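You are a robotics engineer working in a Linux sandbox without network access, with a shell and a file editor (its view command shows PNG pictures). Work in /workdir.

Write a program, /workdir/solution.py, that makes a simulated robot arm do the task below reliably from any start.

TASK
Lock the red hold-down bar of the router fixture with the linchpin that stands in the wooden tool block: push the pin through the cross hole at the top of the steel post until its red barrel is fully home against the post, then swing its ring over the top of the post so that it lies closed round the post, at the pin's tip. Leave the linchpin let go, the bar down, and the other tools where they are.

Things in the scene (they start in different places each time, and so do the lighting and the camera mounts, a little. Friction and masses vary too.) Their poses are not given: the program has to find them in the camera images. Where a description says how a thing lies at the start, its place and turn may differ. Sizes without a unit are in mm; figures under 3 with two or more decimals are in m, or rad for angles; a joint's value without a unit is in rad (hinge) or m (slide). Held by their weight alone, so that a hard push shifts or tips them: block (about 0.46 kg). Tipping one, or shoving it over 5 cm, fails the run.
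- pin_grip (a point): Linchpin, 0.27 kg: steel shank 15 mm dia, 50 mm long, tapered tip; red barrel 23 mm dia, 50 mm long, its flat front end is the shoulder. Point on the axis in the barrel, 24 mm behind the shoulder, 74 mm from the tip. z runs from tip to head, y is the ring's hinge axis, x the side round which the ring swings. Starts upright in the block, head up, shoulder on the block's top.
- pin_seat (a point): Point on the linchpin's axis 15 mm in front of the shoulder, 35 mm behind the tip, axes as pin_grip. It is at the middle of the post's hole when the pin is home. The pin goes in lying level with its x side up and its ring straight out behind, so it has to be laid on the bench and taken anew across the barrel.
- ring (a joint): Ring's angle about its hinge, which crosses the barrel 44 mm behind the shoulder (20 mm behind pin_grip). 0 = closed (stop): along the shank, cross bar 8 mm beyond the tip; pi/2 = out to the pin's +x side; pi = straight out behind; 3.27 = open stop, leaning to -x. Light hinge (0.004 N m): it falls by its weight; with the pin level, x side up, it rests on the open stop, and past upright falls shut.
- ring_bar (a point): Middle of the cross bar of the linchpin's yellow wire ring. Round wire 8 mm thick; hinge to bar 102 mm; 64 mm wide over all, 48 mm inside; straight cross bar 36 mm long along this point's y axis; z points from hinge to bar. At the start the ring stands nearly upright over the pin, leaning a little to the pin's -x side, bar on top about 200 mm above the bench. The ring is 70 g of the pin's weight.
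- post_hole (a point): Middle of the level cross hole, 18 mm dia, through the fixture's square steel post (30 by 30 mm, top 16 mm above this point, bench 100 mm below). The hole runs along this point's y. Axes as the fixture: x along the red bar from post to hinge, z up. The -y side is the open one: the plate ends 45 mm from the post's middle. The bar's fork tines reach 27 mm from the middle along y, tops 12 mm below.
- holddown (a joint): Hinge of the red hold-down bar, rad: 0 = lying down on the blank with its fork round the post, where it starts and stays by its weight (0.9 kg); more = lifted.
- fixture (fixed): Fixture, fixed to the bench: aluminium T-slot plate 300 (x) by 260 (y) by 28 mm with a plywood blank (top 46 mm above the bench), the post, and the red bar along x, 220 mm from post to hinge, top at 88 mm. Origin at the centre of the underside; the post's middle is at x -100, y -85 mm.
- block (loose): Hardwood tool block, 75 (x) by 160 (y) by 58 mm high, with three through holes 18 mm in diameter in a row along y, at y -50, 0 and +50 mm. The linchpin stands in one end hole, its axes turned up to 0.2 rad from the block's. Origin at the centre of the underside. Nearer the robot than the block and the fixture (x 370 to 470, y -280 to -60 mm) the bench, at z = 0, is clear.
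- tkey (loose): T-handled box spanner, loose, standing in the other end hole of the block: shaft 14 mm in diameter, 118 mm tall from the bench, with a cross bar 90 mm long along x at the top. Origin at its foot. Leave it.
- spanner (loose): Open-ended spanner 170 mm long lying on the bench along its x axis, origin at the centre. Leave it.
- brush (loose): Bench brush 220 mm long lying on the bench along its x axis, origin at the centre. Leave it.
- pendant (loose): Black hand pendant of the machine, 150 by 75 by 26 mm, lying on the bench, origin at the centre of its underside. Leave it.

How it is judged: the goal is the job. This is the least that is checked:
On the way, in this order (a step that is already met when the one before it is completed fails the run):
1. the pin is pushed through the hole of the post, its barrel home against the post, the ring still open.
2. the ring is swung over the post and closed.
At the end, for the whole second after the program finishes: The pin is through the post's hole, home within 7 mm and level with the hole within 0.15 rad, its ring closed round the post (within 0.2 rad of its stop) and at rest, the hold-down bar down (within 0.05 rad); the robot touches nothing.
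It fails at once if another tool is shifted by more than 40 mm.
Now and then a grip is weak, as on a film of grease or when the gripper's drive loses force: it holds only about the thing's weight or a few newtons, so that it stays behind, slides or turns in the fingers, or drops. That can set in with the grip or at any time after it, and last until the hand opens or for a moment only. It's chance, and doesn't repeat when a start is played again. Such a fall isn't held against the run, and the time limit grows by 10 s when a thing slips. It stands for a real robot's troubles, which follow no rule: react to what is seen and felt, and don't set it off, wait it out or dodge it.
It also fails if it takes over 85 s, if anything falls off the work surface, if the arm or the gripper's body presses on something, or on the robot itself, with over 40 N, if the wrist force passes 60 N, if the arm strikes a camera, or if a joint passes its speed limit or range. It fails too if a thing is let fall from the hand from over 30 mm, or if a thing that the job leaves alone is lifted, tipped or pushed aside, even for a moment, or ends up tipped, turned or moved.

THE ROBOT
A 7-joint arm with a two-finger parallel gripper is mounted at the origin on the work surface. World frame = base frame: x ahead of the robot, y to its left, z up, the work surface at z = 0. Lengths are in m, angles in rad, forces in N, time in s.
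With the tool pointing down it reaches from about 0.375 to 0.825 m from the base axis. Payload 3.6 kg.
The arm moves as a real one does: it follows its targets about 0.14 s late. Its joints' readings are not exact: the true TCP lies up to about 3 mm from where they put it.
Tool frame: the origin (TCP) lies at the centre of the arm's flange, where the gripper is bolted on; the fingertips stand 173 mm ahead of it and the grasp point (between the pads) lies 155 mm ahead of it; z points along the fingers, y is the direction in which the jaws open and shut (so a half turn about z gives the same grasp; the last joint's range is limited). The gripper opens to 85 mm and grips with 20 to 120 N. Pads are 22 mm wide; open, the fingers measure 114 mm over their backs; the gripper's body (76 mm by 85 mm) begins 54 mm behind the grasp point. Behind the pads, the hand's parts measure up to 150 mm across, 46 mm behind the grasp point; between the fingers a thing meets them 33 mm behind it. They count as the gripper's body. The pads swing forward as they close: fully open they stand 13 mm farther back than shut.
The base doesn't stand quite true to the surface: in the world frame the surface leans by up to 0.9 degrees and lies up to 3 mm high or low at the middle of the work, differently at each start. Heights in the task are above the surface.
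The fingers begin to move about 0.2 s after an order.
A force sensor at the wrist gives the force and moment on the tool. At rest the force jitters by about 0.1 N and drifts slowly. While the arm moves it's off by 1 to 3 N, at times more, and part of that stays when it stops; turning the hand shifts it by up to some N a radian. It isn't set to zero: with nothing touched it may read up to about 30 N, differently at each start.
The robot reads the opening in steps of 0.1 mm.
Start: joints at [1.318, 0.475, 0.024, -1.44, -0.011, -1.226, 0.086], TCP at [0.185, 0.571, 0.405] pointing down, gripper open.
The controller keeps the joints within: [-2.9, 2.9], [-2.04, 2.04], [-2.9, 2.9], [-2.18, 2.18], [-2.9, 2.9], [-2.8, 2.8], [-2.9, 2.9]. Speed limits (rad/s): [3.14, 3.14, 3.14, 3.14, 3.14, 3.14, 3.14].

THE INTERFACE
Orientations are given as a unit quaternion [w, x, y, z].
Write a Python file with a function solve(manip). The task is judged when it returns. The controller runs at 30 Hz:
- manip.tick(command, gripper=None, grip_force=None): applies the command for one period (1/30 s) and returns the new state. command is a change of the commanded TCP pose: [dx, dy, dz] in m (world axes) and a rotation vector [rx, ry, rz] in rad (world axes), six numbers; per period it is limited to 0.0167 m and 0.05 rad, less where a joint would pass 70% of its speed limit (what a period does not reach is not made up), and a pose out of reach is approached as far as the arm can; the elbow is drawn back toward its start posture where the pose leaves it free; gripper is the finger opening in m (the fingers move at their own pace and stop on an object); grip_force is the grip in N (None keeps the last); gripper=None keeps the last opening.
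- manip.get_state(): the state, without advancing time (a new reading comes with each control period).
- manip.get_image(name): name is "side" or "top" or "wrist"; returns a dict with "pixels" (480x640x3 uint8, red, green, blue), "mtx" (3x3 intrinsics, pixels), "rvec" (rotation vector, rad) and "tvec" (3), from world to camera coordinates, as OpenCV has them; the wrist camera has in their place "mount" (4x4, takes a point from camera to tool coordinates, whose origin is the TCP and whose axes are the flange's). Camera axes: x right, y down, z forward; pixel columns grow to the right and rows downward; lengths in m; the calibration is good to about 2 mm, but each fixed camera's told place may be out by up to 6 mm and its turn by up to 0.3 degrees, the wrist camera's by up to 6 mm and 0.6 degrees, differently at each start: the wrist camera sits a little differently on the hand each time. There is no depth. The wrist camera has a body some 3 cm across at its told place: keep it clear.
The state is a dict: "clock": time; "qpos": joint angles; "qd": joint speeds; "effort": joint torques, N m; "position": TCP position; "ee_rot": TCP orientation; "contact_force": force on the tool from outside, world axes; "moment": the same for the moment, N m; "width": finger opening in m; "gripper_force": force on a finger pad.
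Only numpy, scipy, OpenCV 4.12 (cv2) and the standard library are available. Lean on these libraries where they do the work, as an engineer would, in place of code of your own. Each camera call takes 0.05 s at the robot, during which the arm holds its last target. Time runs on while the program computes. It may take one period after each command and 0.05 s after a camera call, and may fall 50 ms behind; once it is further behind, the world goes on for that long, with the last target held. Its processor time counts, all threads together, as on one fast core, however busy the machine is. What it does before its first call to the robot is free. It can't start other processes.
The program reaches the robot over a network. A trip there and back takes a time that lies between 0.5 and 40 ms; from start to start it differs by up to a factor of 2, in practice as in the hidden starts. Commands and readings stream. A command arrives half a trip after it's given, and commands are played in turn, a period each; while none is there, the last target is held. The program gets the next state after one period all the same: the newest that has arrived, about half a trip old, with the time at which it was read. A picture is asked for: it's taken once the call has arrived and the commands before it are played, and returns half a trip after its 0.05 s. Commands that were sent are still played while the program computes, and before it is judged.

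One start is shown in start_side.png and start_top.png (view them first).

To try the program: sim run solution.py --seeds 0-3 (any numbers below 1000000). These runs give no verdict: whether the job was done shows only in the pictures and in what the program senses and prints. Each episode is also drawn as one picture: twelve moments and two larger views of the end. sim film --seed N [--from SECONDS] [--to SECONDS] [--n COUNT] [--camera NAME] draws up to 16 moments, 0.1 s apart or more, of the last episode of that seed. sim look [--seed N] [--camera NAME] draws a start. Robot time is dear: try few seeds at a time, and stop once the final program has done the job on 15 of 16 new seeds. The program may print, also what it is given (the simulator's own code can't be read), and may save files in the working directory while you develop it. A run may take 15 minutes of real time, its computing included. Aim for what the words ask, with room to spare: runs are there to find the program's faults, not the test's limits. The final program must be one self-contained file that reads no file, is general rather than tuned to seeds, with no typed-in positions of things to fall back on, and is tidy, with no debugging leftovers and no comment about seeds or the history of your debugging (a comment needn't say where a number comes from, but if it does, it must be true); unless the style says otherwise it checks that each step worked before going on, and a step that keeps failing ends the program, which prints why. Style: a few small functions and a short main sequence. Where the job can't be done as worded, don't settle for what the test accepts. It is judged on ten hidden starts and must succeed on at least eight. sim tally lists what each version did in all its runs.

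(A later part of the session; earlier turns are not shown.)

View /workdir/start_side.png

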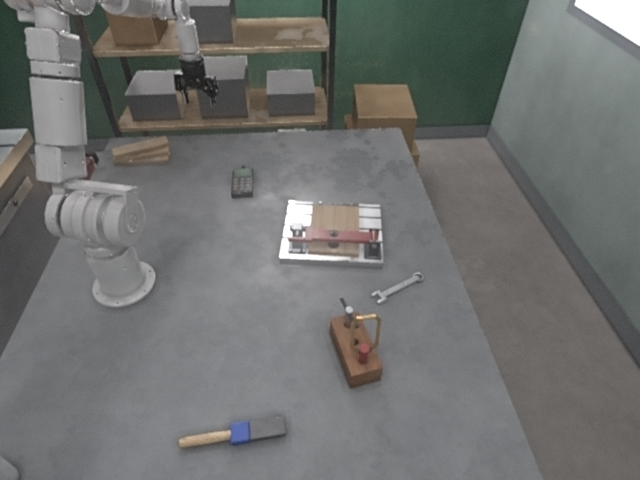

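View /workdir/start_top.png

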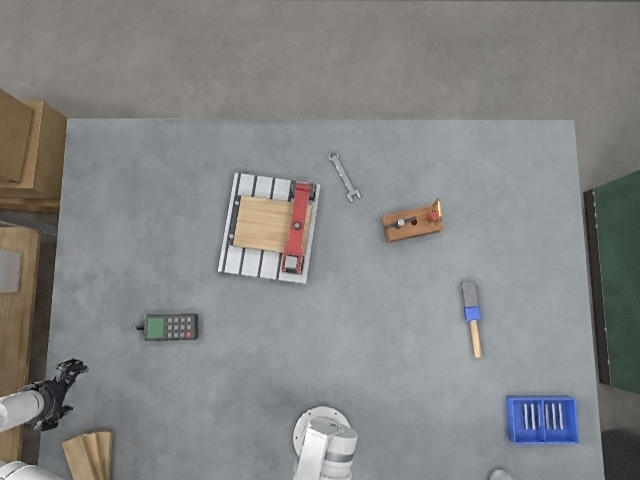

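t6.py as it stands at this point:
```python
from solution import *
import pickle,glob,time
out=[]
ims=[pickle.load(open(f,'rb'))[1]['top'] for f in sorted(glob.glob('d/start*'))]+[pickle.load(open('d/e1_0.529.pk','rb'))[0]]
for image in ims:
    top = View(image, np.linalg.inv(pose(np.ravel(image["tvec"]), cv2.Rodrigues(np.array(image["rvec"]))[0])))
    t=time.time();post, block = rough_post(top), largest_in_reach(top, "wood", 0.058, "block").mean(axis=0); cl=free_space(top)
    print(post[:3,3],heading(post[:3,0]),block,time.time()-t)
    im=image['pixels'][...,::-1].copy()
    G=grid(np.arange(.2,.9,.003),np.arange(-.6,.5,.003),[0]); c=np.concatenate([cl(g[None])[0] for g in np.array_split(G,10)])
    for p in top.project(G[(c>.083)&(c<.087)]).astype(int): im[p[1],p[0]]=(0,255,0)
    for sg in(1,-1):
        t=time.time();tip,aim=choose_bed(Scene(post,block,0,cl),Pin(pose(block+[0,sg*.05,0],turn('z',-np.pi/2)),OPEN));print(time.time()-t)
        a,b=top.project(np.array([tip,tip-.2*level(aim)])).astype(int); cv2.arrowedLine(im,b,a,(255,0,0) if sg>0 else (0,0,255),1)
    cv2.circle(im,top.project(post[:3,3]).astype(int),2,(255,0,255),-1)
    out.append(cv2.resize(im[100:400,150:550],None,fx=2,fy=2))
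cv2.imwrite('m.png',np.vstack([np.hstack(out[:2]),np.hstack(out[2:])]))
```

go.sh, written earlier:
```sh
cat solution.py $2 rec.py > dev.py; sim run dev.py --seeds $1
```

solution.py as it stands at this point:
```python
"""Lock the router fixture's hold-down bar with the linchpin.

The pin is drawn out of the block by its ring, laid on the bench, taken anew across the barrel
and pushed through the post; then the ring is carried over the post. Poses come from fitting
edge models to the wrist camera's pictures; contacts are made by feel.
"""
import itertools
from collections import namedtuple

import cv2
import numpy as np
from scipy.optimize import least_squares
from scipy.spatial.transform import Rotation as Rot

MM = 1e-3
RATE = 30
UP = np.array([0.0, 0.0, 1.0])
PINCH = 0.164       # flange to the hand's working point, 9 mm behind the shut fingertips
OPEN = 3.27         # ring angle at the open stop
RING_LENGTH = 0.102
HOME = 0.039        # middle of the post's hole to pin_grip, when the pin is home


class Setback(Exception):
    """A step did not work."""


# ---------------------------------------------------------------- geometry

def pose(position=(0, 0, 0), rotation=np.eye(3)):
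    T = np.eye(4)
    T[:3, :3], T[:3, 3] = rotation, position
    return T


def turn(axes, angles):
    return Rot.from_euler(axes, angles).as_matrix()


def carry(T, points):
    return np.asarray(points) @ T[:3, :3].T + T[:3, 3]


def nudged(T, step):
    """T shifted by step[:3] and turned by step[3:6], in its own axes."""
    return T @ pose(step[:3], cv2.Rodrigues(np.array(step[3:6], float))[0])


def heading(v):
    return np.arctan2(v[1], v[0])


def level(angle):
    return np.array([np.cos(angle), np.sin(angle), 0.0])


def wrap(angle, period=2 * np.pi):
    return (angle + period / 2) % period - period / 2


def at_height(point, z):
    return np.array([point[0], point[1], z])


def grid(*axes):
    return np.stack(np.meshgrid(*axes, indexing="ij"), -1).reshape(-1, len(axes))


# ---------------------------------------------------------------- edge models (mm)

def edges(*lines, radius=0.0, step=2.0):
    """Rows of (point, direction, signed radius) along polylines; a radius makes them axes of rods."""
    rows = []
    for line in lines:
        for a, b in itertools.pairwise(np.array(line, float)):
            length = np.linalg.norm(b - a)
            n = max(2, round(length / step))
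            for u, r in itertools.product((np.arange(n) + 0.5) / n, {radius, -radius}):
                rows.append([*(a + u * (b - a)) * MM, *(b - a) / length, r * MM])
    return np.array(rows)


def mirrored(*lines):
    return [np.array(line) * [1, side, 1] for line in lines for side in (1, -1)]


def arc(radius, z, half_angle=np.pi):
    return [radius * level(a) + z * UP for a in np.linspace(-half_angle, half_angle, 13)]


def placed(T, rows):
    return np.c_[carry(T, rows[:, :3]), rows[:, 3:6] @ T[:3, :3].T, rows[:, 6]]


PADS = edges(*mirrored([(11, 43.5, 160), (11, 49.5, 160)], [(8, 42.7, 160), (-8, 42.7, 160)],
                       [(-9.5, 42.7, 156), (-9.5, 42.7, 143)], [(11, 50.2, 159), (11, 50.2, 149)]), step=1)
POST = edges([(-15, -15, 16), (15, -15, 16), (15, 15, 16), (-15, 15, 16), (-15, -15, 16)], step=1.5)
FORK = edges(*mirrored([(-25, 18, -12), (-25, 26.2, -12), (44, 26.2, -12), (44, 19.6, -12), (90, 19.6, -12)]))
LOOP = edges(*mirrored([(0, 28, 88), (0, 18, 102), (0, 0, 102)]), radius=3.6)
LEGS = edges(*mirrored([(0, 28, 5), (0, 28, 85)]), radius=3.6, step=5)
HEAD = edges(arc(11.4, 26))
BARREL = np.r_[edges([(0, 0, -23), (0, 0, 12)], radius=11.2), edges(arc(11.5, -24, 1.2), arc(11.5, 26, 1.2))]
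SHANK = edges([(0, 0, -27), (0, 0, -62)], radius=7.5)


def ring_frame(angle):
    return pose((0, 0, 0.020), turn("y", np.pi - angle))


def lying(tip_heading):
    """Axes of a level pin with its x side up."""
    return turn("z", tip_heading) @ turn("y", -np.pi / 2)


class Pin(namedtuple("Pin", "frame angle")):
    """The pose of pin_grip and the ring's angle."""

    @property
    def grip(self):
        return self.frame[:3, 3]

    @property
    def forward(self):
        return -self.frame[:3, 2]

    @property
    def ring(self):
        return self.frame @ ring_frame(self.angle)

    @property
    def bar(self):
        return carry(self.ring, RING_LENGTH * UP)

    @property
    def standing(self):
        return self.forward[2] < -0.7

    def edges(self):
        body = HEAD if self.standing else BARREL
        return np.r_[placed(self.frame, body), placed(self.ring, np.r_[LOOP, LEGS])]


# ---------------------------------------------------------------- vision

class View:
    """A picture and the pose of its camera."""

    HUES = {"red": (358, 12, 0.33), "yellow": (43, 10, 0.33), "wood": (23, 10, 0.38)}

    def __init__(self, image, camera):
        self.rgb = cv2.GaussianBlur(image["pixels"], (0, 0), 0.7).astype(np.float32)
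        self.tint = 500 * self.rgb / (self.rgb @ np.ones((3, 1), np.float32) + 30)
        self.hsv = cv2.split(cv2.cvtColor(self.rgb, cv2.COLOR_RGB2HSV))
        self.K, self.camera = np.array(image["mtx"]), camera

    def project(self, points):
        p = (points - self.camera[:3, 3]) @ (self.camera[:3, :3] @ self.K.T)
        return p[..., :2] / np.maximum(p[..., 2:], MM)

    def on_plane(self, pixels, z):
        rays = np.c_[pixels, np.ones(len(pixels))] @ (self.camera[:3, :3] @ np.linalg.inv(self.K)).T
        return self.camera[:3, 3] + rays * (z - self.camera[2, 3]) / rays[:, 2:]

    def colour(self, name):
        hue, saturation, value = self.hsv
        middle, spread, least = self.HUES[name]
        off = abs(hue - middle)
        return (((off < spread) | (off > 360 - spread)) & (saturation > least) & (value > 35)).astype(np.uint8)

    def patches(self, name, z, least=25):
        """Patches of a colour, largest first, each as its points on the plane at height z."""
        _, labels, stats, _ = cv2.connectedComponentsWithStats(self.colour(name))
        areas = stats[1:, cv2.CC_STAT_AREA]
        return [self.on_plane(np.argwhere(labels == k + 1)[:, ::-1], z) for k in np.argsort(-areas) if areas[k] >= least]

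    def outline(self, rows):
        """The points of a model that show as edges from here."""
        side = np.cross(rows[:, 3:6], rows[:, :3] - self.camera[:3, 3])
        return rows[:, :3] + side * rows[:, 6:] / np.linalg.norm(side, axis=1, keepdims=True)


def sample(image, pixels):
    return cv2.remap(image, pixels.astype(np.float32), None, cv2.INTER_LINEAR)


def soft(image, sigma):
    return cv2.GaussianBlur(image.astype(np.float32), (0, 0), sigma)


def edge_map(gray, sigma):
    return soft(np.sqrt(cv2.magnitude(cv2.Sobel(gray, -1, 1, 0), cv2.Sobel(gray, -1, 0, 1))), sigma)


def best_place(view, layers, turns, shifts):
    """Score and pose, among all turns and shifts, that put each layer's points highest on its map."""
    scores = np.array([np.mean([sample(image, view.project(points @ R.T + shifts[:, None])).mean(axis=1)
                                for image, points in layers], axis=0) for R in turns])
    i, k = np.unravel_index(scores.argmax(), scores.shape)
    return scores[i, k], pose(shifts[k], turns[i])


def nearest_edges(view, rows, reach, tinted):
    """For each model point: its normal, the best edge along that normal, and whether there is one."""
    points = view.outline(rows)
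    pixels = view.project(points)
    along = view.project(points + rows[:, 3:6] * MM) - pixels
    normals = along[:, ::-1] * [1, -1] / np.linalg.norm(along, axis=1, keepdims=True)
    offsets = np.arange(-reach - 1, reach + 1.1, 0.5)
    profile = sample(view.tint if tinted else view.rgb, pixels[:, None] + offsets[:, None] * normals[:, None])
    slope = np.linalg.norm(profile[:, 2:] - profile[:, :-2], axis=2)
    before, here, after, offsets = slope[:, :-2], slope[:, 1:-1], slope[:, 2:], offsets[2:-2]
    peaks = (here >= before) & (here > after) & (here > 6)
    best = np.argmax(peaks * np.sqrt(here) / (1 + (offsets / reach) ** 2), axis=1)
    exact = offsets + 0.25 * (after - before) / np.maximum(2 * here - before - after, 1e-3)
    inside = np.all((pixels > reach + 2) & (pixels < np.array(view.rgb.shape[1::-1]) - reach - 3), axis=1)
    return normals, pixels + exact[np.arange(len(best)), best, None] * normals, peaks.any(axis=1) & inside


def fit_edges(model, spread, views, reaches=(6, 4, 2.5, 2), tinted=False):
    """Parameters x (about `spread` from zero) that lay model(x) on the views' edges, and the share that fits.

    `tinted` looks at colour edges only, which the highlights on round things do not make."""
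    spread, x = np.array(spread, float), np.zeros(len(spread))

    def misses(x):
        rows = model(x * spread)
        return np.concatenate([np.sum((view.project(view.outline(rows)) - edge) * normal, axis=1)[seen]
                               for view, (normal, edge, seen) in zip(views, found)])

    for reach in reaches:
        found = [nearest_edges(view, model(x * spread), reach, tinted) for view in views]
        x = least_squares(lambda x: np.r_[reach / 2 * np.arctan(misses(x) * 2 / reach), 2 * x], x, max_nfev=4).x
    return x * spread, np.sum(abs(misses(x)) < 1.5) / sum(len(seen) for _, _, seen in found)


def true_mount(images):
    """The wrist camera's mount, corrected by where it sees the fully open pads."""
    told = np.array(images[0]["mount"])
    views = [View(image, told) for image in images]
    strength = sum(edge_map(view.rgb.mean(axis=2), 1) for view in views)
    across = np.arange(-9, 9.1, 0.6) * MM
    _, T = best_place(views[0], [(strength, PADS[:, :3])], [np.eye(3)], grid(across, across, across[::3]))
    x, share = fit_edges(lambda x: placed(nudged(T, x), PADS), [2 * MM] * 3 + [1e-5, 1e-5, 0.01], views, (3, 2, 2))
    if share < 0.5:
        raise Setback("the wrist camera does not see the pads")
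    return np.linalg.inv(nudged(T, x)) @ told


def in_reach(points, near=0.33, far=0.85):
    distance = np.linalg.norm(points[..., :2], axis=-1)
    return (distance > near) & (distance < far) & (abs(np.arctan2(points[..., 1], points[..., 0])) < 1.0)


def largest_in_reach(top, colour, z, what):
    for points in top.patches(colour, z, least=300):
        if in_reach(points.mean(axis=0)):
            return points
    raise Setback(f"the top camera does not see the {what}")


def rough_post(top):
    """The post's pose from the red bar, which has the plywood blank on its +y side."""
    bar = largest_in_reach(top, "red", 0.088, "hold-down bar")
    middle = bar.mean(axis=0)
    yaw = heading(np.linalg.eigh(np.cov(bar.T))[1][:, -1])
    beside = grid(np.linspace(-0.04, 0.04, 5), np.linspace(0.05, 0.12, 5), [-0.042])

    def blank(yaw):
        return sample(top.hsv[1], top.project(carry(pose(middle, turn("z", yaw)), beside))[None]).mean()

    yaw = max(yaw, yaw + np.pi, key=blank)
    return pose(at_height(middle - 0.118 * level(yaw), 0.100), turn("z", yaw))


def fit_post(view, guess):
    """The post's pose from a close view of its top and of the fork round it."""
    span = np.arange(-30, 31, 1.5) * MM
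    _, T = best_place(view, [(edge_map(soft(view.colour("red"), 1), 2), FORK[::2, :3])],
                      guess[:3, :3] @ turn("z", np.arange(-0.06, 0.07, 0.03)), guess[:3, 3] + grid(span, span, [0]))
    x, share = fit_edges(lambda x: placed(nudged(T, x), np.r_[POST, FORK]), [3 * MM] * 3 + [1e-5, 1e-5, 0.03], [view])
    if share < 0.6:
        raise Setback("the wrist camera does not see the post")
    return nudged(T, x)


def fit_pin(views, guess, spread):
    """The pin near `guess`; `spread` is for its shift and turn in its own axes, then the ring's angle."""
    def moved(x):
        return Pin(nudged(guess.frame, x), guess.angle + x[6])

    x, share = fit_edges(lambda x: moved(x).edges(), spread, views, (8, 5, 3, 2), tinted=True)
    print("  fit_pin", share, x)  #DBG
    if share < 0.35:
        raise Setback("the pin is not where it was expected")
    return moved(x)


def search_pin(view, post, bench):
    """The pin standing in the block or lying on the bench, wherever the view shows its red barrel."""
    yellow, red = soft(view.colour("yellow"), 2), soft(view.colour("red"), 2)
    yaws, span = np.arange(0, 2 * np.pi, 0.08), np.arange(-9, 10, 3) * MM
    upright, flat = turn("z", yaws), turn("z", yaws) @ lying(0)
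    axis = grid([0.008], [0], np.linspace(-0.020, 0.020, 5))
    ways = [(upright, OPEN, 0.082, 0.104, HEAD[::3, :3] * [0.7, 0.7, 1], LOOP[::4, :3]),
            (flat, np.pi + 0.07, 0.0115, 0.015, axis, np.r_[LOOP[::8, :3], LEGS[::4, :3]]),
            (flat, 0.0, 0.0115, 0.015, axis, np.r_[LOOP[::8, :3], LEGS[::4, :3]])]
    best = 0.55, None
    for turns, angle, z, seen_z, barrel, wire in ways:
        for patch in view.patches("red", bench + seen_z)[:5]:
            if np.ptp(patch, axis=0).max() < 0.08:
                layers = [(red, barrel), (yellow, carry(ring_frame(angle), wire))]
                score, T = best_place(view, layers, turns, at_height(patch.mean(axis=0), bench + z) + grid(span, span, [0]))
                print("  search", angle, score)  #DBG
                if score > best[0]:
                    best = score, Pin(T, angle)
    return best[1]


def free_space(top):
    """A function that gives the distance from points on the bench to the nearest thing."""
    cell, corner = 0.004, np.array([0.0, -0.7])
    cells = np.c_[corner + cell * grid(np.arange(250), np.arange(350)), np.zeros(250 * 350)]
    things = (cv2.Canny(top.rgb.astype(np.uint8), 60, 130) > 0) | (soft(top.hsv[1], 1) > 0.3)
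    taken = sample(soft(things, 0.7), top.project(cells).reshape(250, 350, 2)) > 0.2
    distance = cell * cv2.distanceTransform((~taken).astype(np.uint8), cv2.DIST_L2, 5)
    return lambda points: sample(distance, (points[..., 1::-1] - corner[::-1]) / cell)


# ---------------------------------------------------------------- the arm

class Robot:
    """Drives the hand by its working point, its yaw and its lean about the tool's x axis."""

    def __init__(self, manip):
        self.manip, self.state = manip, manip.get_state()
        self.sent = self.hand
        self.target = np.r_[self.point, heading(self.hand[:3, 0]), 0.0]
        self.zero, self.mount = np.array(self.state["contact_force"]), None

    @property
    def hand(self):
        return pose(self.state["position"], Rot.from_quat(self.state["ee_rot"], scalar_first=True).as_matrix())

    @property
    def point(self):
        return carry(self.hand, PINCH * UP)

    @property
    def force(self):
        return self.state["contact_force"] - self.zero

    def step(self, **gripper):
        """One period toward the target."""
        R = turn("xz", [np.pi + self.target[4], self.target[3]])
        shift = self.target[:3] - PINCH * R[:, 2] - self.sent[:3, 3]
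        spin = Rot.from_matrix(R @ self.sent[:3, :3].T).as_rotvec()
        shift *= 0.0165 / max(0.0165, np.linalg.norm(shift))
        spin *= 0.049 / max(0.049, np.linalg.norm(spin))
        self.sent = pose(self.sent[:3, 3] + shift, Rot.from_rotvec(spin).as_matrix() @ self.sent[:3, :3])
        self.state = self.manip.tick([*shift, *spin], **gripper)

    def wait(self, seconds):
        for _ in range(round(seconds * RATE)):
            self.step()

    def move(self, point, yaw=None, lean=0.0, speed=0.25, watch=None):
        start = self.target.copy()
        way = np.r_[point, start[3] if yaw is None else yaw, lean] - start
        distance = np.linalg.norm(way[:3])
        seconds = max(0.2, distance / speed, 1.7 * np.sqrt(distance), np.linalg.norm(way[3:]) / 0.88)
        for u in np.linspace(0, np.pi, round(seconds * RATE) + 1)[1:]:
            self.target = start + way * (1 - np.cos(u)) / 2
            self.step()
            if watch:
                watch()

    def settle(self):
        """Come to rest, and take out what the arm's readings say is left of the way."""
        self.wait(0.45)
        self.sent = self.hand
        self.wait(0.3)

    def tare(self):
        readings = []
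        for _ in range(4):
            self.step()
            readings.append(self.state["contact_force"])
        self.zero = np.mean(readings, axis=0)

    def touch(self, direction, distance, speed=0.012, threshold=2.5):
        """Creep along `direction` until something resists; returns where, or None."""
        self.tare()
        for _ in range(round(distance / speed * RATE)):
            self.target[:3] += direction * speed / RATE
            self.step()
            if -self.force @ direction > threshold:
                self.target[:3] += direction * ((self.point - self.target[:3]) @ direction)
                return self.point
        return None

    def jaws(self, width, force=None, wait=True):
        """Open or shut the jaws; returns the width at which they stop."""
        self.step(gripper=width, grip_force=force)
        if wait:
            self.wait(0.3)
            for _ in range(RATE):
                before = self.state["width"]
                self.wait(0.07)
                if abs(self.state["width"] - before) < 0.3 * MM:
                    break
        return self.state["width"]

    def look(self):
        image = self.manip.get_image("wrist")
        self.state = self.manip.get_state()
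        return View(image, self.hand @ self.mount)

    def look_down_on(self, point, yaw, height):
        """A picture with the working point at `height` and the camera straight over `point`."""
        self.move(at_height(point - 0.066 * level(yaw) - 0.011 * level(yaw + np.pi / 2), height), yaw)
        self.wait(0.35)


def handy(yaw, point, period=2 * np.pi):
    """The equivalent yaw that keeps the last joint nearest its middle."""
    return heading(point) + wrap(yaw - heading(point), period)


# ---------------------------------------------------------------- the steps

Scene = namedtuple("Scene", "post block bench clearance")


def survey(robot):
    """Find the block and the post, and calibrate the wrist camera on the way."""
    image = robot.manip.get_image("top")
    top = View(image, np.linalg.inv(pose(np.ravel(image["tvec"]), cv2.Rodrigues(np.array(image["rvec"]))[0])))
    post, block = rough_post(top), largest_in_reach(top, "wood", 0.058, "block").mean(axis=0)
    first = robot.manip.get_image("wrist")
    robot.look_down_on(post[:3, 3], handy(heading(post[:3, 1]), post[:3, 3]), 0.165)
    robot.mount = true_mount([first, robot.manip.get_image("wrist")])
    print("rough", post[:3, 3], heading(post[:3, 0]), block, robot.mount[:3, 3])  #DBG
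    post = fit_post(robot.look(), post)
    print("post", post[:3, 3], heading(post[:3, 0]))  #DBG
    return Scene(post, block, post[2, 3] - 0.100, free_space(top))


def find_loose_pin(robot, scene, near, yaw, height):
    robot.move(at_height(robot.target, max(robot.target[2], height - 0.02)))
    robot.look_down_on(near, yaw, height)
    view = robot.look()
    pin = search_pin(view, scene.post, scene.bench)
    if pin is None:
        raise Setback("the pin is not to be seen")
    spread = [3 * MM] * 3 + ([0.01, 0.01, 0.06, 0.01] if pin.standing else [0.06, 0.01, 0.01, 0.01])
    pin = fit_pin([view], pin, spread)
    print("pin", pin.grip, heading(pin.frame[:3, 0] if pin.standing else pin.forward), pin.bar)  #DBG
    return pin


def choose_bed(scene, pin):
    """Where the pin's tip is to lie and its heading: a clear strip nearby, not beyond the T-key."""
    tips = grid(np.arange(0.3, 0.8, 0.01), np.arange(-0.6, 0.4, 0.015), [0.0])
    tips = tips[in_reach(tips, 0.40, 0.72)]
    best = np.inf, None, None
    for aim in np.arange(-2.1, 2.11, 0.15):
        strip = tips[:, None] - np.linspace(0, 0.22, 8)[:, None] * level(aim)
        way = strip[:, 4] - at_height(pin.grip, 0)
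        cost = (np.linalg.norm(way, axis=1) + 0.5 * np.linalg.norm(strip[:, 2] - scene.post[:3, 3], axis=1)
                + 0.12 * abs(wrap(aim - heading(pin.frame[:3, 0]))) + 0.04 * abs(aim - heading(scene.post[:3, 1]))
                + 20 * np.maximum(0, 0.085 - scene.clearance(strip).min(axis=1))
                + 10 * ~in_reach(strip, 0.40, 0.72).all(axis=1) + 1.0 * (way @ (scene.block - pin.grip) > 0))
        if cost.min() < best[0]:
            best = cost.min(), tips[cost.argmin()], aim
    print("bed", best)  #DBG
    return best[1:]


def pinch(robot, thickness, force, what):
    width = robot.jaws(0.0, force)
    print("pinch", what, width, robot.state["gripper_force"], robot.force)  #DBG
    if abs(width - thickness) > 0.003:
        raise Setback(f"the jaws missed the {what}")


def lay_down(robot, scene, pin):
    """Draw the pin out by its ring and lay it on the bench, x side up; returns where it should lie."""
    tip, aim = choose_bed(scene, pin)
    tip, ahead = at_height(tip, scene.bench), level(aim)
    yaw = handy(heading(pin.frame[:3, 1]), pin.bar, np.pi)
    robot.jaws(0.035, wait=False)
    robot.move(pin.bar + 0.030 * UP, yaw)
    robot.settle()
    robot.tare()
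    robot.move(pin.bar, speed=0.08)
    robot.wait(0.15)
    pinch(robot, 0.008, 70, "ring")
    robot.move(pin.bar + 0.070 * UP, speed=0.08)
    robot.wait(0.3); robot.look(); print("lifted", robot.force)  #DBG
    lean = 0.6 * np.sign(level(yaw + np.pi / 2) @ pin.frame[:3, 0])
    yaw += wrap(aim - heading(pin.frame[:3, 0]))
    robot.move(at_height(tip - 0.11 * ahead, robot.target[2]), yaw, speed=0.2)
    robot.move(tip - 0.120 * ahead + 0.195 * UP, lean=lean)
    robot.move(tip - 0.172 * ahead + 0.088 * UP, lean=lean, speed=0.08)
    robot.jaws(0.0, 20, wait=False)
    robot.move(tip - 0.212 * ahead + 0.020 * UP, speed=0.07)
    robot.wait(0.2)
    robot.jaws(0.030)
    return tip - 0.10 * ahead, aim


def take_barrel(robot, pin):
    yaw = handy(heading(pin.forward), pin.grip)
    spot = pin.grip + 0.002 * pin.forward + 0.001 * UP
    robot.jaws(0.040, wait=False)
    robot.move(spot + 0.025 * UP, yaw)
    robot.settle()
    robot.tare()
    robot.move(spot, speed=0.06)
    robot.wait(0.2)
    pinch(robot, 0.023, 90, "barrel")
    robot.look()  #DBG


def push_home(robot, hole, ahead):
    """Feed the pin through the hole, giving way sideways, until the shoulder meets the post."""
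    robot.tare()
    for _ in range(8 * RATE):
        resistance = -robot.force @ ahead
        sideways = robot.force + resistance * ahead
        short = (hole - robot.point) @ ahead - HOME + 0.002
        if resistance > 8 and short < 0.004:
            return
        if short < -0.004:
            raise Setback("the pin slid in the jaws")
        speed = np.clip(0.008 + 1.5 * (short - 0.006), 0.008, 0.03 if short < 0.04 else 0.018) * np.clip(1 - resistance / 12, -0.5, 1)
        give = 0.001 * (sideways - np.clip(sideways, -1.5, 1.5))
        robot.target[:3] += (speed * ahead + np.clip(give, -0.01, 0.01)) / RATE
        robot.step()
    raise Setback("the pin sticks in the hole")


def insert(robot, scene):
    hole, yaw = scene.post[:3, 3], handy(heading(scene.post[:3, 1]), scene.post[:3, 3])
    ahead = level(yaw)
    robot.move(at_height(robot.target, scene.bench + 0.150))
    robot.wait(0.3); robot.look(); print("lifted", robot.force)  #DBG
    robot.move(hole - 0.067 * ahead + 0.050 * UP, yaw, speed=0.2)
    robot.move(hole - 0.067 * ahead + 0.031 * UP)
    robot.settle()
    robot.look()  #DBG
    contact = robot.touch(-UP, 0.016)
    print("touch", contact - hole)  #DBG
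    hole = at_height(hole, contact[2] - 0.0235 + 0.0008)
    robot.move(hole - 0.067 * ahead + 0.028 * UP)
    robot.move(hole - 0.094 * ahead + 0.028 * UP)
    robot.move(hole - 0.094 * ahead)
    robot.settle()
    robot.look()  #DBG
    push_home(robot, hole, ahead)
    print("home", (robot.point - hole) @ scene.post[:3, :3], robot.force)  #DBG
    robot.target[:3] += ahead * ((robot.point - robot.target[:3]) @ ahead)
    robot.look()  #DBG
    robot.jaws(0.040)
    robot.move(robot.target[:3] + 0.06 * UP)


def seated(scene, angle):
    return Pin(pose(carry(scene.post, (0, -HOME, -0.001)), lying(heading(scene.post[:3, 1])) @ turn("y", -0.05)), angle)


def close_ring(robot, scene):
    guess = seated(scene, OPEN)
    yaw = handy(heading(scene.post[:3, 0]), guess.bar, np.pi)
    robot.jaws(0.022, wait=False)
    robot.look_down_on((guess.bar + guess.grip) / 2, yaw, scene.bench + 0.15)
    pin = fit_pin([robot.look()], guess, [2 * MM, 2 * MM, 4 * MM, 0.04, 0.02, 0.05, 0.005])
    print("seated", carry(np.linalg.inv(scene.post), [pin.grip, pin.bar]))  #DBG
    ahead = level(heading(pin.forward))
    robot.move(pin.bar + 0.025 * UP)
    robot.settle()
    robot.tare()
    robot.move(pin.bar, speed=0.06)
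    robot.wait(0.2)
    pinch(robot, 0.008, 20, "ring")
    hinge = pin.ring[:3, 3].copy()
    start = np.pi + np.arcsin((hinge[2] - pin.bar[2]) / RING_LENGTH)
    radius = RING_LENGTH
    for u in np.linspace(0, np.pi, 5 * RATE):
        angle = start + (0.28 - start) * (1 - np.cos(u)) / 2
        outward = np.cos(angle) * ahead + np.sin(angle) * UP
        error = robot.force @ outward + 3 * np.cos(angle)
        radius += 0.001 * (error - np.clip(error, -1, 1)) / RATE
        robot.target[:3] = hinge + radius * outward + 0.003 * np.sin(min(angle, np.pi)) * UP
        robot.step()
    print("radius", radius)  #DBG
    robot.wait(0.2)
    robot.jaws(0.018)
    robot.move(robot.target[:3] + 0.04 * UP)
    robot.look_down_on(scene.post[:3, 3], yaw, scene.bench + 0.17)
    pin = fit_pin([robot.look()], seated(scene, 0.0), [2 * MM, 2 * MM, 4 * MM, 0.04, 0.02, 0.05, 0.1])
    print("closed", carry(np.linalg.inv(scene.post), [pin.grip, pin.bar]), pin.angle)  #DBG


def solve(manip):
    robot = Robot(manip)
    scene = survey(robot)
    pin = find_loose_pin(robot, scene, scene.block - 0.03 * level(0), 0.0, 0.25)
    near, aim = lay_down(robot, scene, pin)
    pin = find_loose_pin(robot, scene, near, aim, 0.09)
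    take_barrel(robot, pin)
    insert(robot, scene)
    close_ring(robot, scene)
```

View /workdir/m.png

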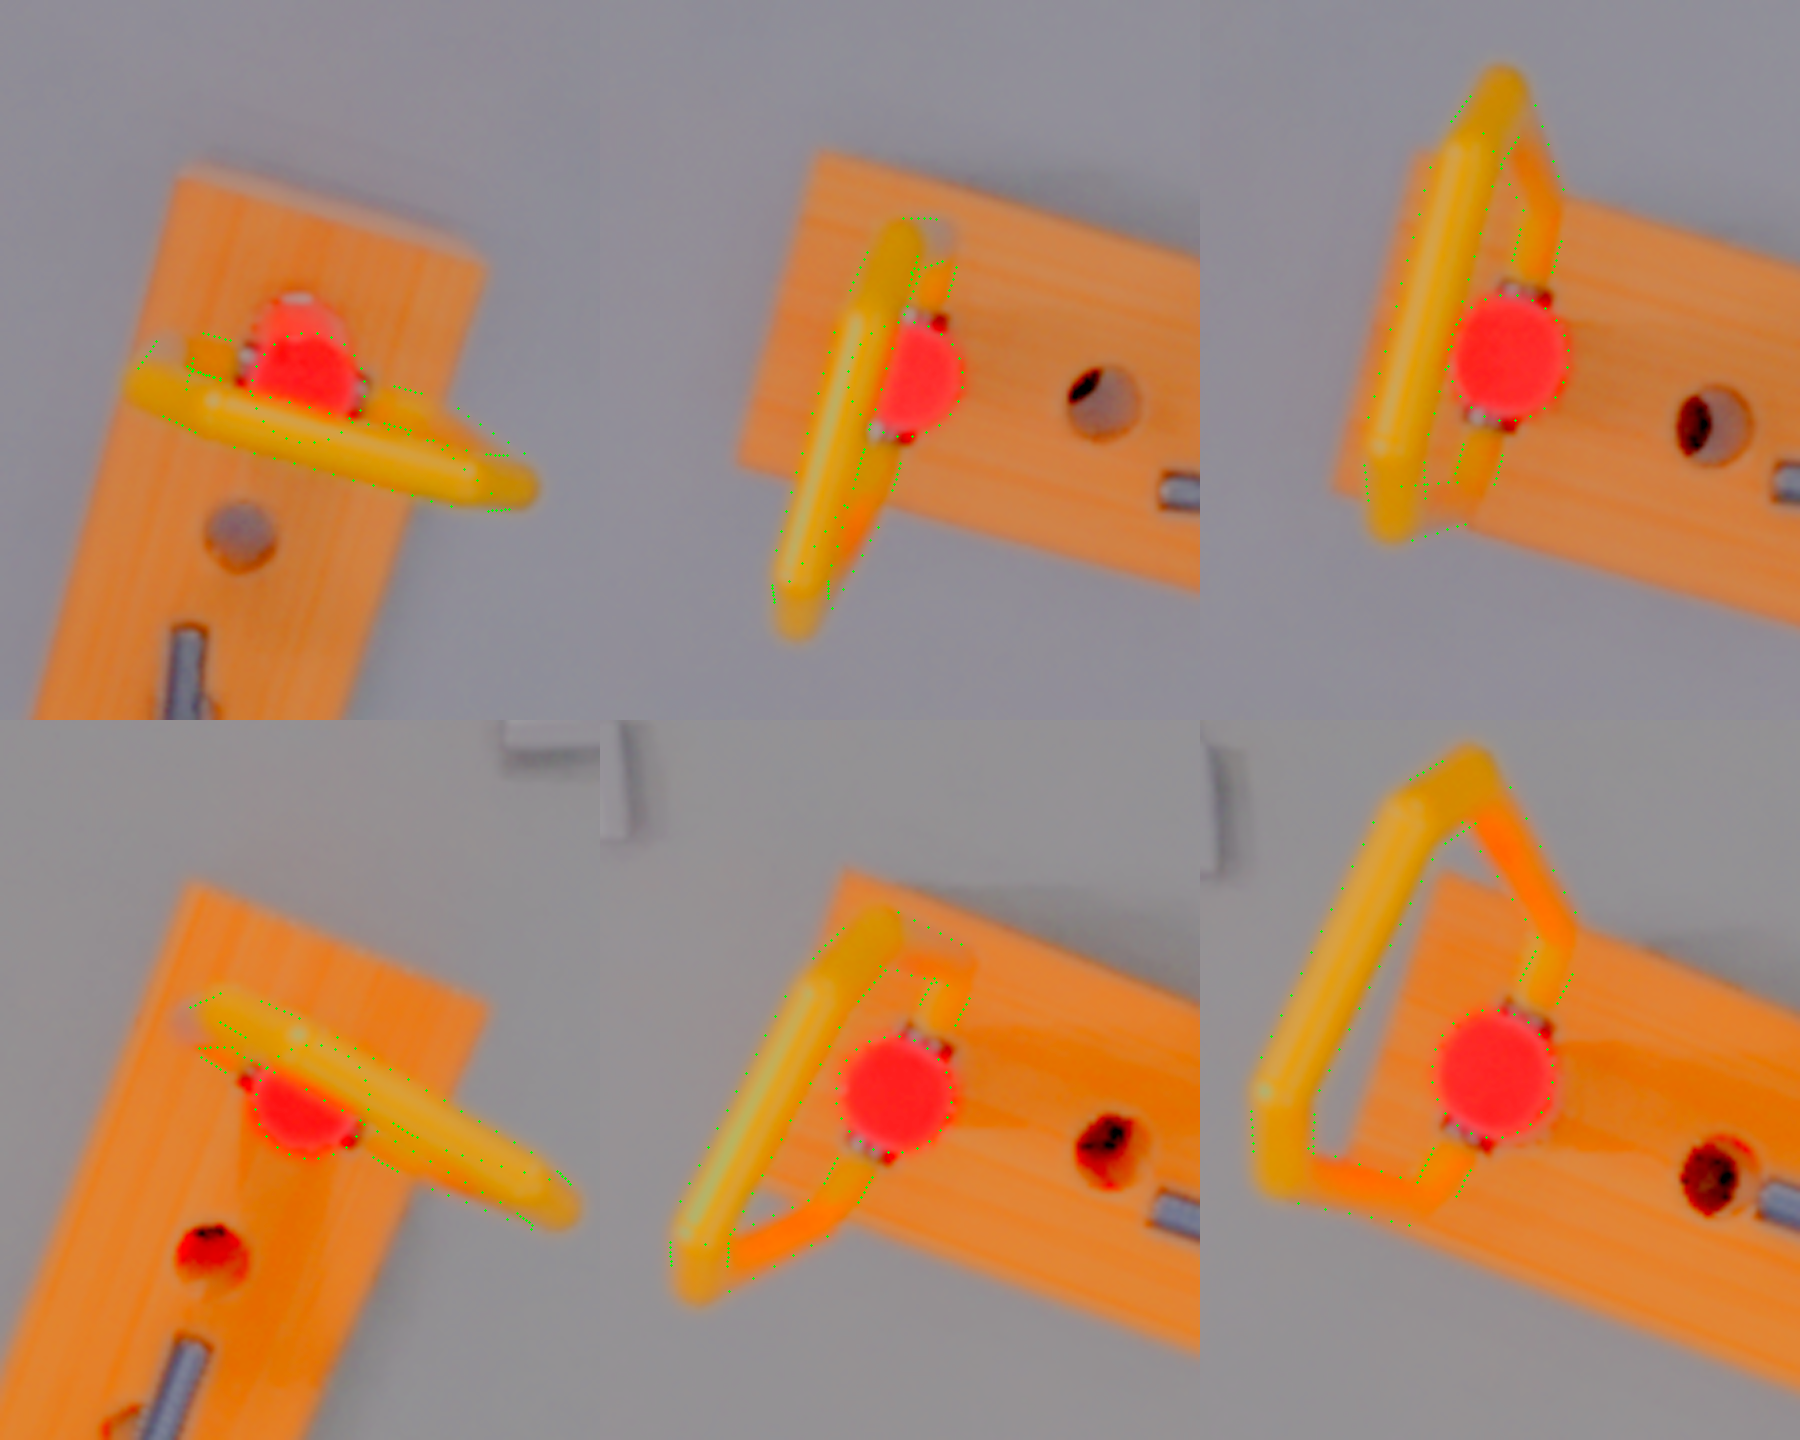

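```bash
cd /workdir; cat > t7.py <<'E'
from solution import *
import pickle,glob
ref=pickle.load(open('d/e1_0.529.pk','rb'))[0]
for i in range(8,20):
    image=dict(ref,pixels=np.ascontiguousarray(cv2.imread(f'pics/look_{i}.png')[...,::-1]))
    v=View(image,np.eye(4)); h,s,val=v.hsv
    roi=np.zeros((480,640),bool);roi[170:290,335:490]=1
    m=roi&(s>.25)&(h>10)&(h<33); m=cv2.erode(m.astype(np.uint8),np.ones((3,3)))>0
    r=np.zeros((480,640),bool);r[150:330,200:330]=1; r&=(s>.25)&((h<12)|(h>340)); r=cv2.erode(r.astype(np.uint8),np.ones((3,3)))>0
    p=np.zeros((480,640),bool);p[150:330,180:330]=1; p&=(s>.2)&(h>25)&(h<60); p=cv2.erode(p.astype(np.uint8),np.ones((5,5)))>0
    f=lambda a:np.percentile(a,[5,50,95]).round(2)
    print(i-8,m.sum(),f(h[m]),f(s[m]),'| red',f((h[r]+180)%360-180),f(s[r]),'| ply',f(h[p]),f(s[p]),'bench',np.percentile(s[130:300,100:170],99).round(2))
E
python3 t7.py
```

```text
0 1220 [22.5  25.31 26.9 ] [0.35 0.42 0.5 ] | red [0.   1.04 4.35] [0.39 0.51 0.54] | ply [36.84 38.89 40.8 ] [0.23 0.25 0.28] bench 0.05
1 1161 [21.43 24.38 25.88] [0.33 0.42 0.49] | red [0.92 1.64 4.63] [0.35 0.48 0.49] | ply [40.91 42.86 44.  ] [0.27 0.28 0.31] bench 0.01
2 1232 [23.21 26.09 27.18] [0.37 0.45 0.56] | red [-1.5   0.62  4.  ] [0.39 0.52 0.55] | ply [37.78 39.62 42.  ] [0.23 0.25 0.27] bench 0.03
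3 1051 [21.15 26.44 27.86] [0.31 0.37 0.46] | red [0.   1.32 4.61] [0.37 0.49 0.52] | ply [36.67 38.82 40.85] [0.24 0.26 0.29] bench 0.05
4 1087 [21.27 25.31 27.17] [0.31 0.4  0.49] | red [0.   1.35 4.65] [0.4  0.53 0.56] | ply [39.31 42.22 44.71] [0.24 0.27 0.3 ] bench 0.05
5 1129 [22.22 26.94 28.16] [0.32 0.38 0.45] | red [-1.15  0.85  4.69] [0.37 0.48 0.53] | ply [35.79 37.36 39.18] [0.23 0.26 0.29] bench 0.04
6 1194 [23.13 26.9  28.77] [0.32 0.39 0.43] | red [0.88 2.03 5.68] [0.34 0.45 0.49] | ply [34.47 35.74 37.5 ] [0.24 0.26 0.28] bench 0.04
7 931 [20.87 24.   26.22] [0.31 0.39 0.46] | red [-1.11  0.56  4.03] [0.41 0.51 0.55] | ply [30.94 32.46 33.82] [0.24 0.26 0.29] bench 0.04
8 1100 [21.49 26.44 28.42] [0.32 0.4  0.49] | red [0.94 1.78 5.  ] [0.4  0.55 0.57] | ply [38.18 39.62 41.63] [0.25 0.27 0.3 ] bench 0.05
9 1143 [22.95 26.56 28.29] [0.33 0.42 0.51] | red [0.67 1.56 5.08] [0.36 0.48 0.52] | ply [37.94 40.   41.31] [0.26 0.28 0.31] bench 0.03
10 1085 [21.33 24.38 25.71] [0.32 0.41 0.47] | red [0.82 1.67 5.14] [0.38 0.47 0.49] | ply [34.29 35.77 36.92] [0.26 0.27 0.3 ] bench 0.04
11 1204 [22.86 27.35 28.8 ] [0.35 0.44 0.56] | red [0.67 1.33 4.74] [0.4  0.56 0.59] | ply [38.89 40.36 42.69] [0.25 0.27 0.3 ] bench 0.04
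```

```bash
cd /workdir; python3 - <<'E'
s=open('solution.py').read()
s=s.replace('''{"red": (358, 12, 0.33), "yellow": (43, 10, 0.33), "wood": (23, 10, 0.38)}''','''{"red": (0, 12, 0.3), "yellow": (43, 10, 0.3), "wood": (23, 8, 0.25)}''')
s=s.replace("soft(top.hsv[1], 1) > 0.3","soft(top.hsv[1], 1) > 0.18")
s=s.replace('''def largest_in_reach(top, colour, z, what):
    for points in top.patches(colour, z, least=300):
        if in_reach(points.mean(axis=0)):
''','''def largest_in_reach(top, colour, z, what, away_from=np.zeros(3)):
    for points in top.patches(colour, z, least=300):
        if in_reach(points.mean(axis=0)) and np.linalg.norm(points.mean(axis=0) - away_from) > 0.17:
''')
s=s.replace('''    post, block = rough_post(top), largest_in_reach(top, "wood", 0.058, "block").mean(axis=0)
''','''    post = rough_post(top)
    block = largest_in_reach(top, "wood", 0.058, "block", away_from=carry(post, (0.100, 0.085, -0.05))).mean(axis=0)
''')
open('solution.py','w').write(s)
E
python3 t6.py >/dev/null; bash go.sh 3
```

View /workdir/m.png

```text
seed 3: ran (9.81 s, 0.17 s of it while the program computed)
  peaks (forces smoothed over 0.04 s; joint_speed as a share of its limit): {'wrist_N': 3.91, 'joint_speed': 0.38}
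  printed:
      2.8 rough [0.4076 0.1078 0.1   ] 0.0862128537152076 [ 0.4933 -0.2335  0.058 ] [ 0.0672 -0.0117  0.0336]
      2.8 post [0.4082 0.1166 0.0969] 0.05806984694039439
      5.7   search 3.27 0.8272506
      5.7   search 3.211592653589793 0.46008924
      5.7   search 0.0 0.5281618
      5.7   fit_pin 0.7151162790697675 [-0.0011  0.0029 -0.0007  0.0055  0.0006  0.0309 -0.0003]
      5.7 pin [ 0.5085 -0.1862  0.0782] -1.852319244720619 [ 0.5115 -0.1736  0.1994]
      5.7 bed (np.float64(0.4334660101114086), array([ 0.36 , -0.225,  0.   ]), np.float64(-1.9500000000000002))
      8.5 pinch ring 0.004995 68.52685332298279 [ 0.0537 -0.1452  3.2285]
    Traceback (most recent call last):
      File "/workdir/dev.py", line 635, in solve
        try: _solve(r)
             ~~~~~~^^^
      File "/workdir/dev.py", line 610, in solve
        near, aim = lay_down(robot, scene, pin)
                    ~~~~~~~~^^^^^^^^^^^^^^^^^^^
      File "/workdir/dev.py", line 498, in lay_down
        pinch(robot, 0.008, 70, "ring")
        ~~~~~^^^^^^^^^^^^^^^^^^^^^^^^^^
      File "/workdir/dev.py", line 484, in pinch
        raise Setback(f"the jaws missed the {what}")
    program.Setback: the jaws missed the ring
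    
    log 74385c end 8.5
seed 3 drawn, picture: /workdir/pics/film_7_3.png
1 run
```

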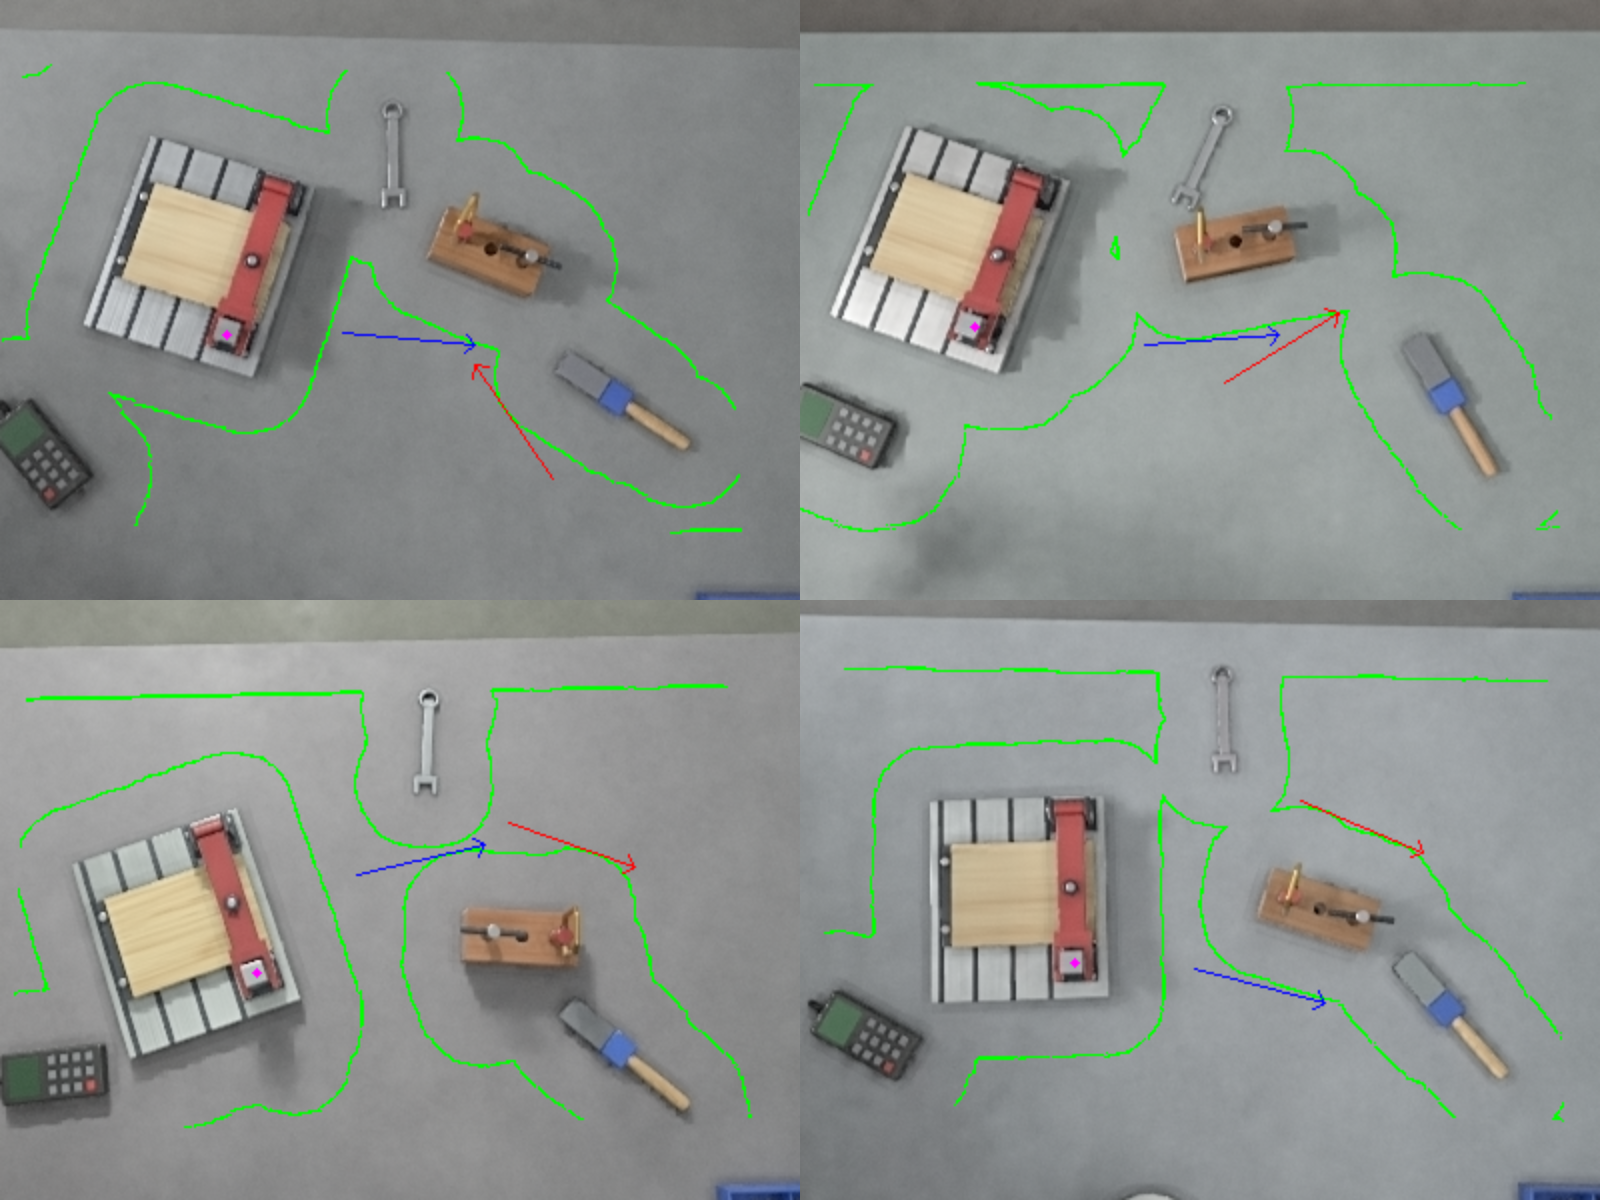

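```bash
cd /workdir; sed -i 's/if abs(width - thickness) > 0.003:/if not -0.0055 < width - thickness < 0.003:/' solution.py; bash go.sh 3
cat > show.py <<'E'
import pickle,sys,cv2,numpy as np
L=pickle.load(open(f'd/run_{sys.argv[1]}.pk','rb'))
I=[]
for k,(t,im,x) in enumerate(L):
    if t=='i' and x[0]=='wrist':
        a=im['pixels'][...,::-1].copy(); cv2.putText(a,f'{len(I)} t={x[1]:.1f}',(5,20),0,.7,(0,255,0),2); I.append(a)
I=[I[int(k)] for k in sys.argv[2:]] if len(sys.argv)>2 else I[2:]
while len(I)%4: I.append(I[0]*0)
cv2.imwrite('m.png',cv2.resize(np.vstack([np.hstack(I[i:i+4]) for i in range(0,len(I),4)]),None,fx=.8,fy=.8,interpolation=cv2.INTER_AREA))
E
cat > tr.py <<'E'
import pickle,sys,numpy as np
from scipy.spatial.transform import Rotation as Rot
np.set_printoptions(precision=1,suppress=True,linewidth=200,floatmode='fixed')
L=[l for l in pickle.load(open(f'd/run_{sys.argv[1]}.pk','rb')) if l[0]=='t' and float(sys.argv[2])<=l[1]['clock']<=float(sys.argv[3])]
for _,s,(tg,z,k) in L[::int(sys.argv[4])]:
    p=s['position']+Rot.from_quat(s['ee_rot'],scalar_first=True).apply([0,0,.164])
    print(f"{s['clock']:.2f}",tg[:3]*1e3,'err',(p-tg[:3])*1e3,'F',s['contact_force']-z,'M',s['moment']*100,f"w {s['width']*1e3:.1f} g {s['gripper_force']:.0f} q4 {s['qpos'][3]:.2f}")
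E
```

```text
seed 3: ran (46.13 s, 0.33 s of it while the program computed)
  peaks (forces smoothed over 0.04 s; joint_speed as a share of its limit): {'wrist_N': 21.19, 'joint_speed': 0.49}
  printed:
      2.8 rough [0.4076 0.1078 0.1   ] 0.0862128537152076 [ 0.4933 -0.2335  0.058 ] [ 0.0672 -0.0117  0.0336]
      2.8 post [0.4082 0.1166 0.0969] 0.05806984694039439
      5.8   search 3.27 0.82625496
      5.8   search 3.211592653589793 0.46309233
      5.8   search 0.0 0.53310996
      5.8   fit_pin 0.7209302325581395 [-0.0002 -0.0001 -0.0008  0.0041  0.0005  0.1061  0.0002]
      5.8 pin [ 0.5084 -0.1862  0.0781] -1.8570379816075189 [ 0.5116 -0.1736  0.1993]
      5.8 bed (np.float64(0.43276995484866837), array([ 0.36 , -0.225,  0.   ]), np.float64(-1.9500000000000002))
      8.5 pinch ring 0.004995 68.51733326911926 [-0.0312 -0.0193  3.238 ]
      9.7 lifted [ 0.0547  0.0386 -2.3441]
     17.0   search 3.27 0.3506702
     17.0   search 3.211592653589793 0.8393057
     17.0   search 0.0 0.6809802
     17.0   fit_pin 0.6727272727272727 [-0.0053 -0.0002  0.0016  0.0091 -0.007  -0.0001  0.0058]
     17.0 pin [ 0.3924 -0.1386  0.003 ] -1.954114764457783 [ 0.4379 -0.0258 -0.0056]
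     19.6 pinch barrel 0.020115 89.71294697374105 [ 1.7772 -4.3303 19.3694]
     20.7 lifted [-0.6579 -0.034  -2.3659]
     27.2 touch [ 0.0053 -0.0656  0.0202]
     32.2 home [-0.0008 -0.0397 -0.0001] [ 1.8331 -8.5879 -0.6728]
     35.3   fit_pin 0.8863636363636364 [-0.0023 -0.0005  0.0017 -0.0188 -0.0132 -0.0142  0.0005]
     35.3 seated [[ 0.0005 -0.0406 -0.0034]
     [-0.002  -0.1607 -0.0241]]
     37.9 pinch ring 0.00675 23.02505671977997 [ 0.2624  0.0929 -0.0813]
     42.9 radius 0.10582104519197133
     44.7   fit_pin 0.8454545454545455 [-0.0025 -0.0004  0.0011 -0.0267  0.0006 -0.0005 -0.0207]
     44.7 closed [[ 0.0004 -0.0399 -0.0036]
     [ 0.0026  0.042  -0.0016]] -0.020680091308006087
    log 74385c end 44.7
seed 3 drawn, picture: /workdir/pics/film_8_3.png
1 run
```

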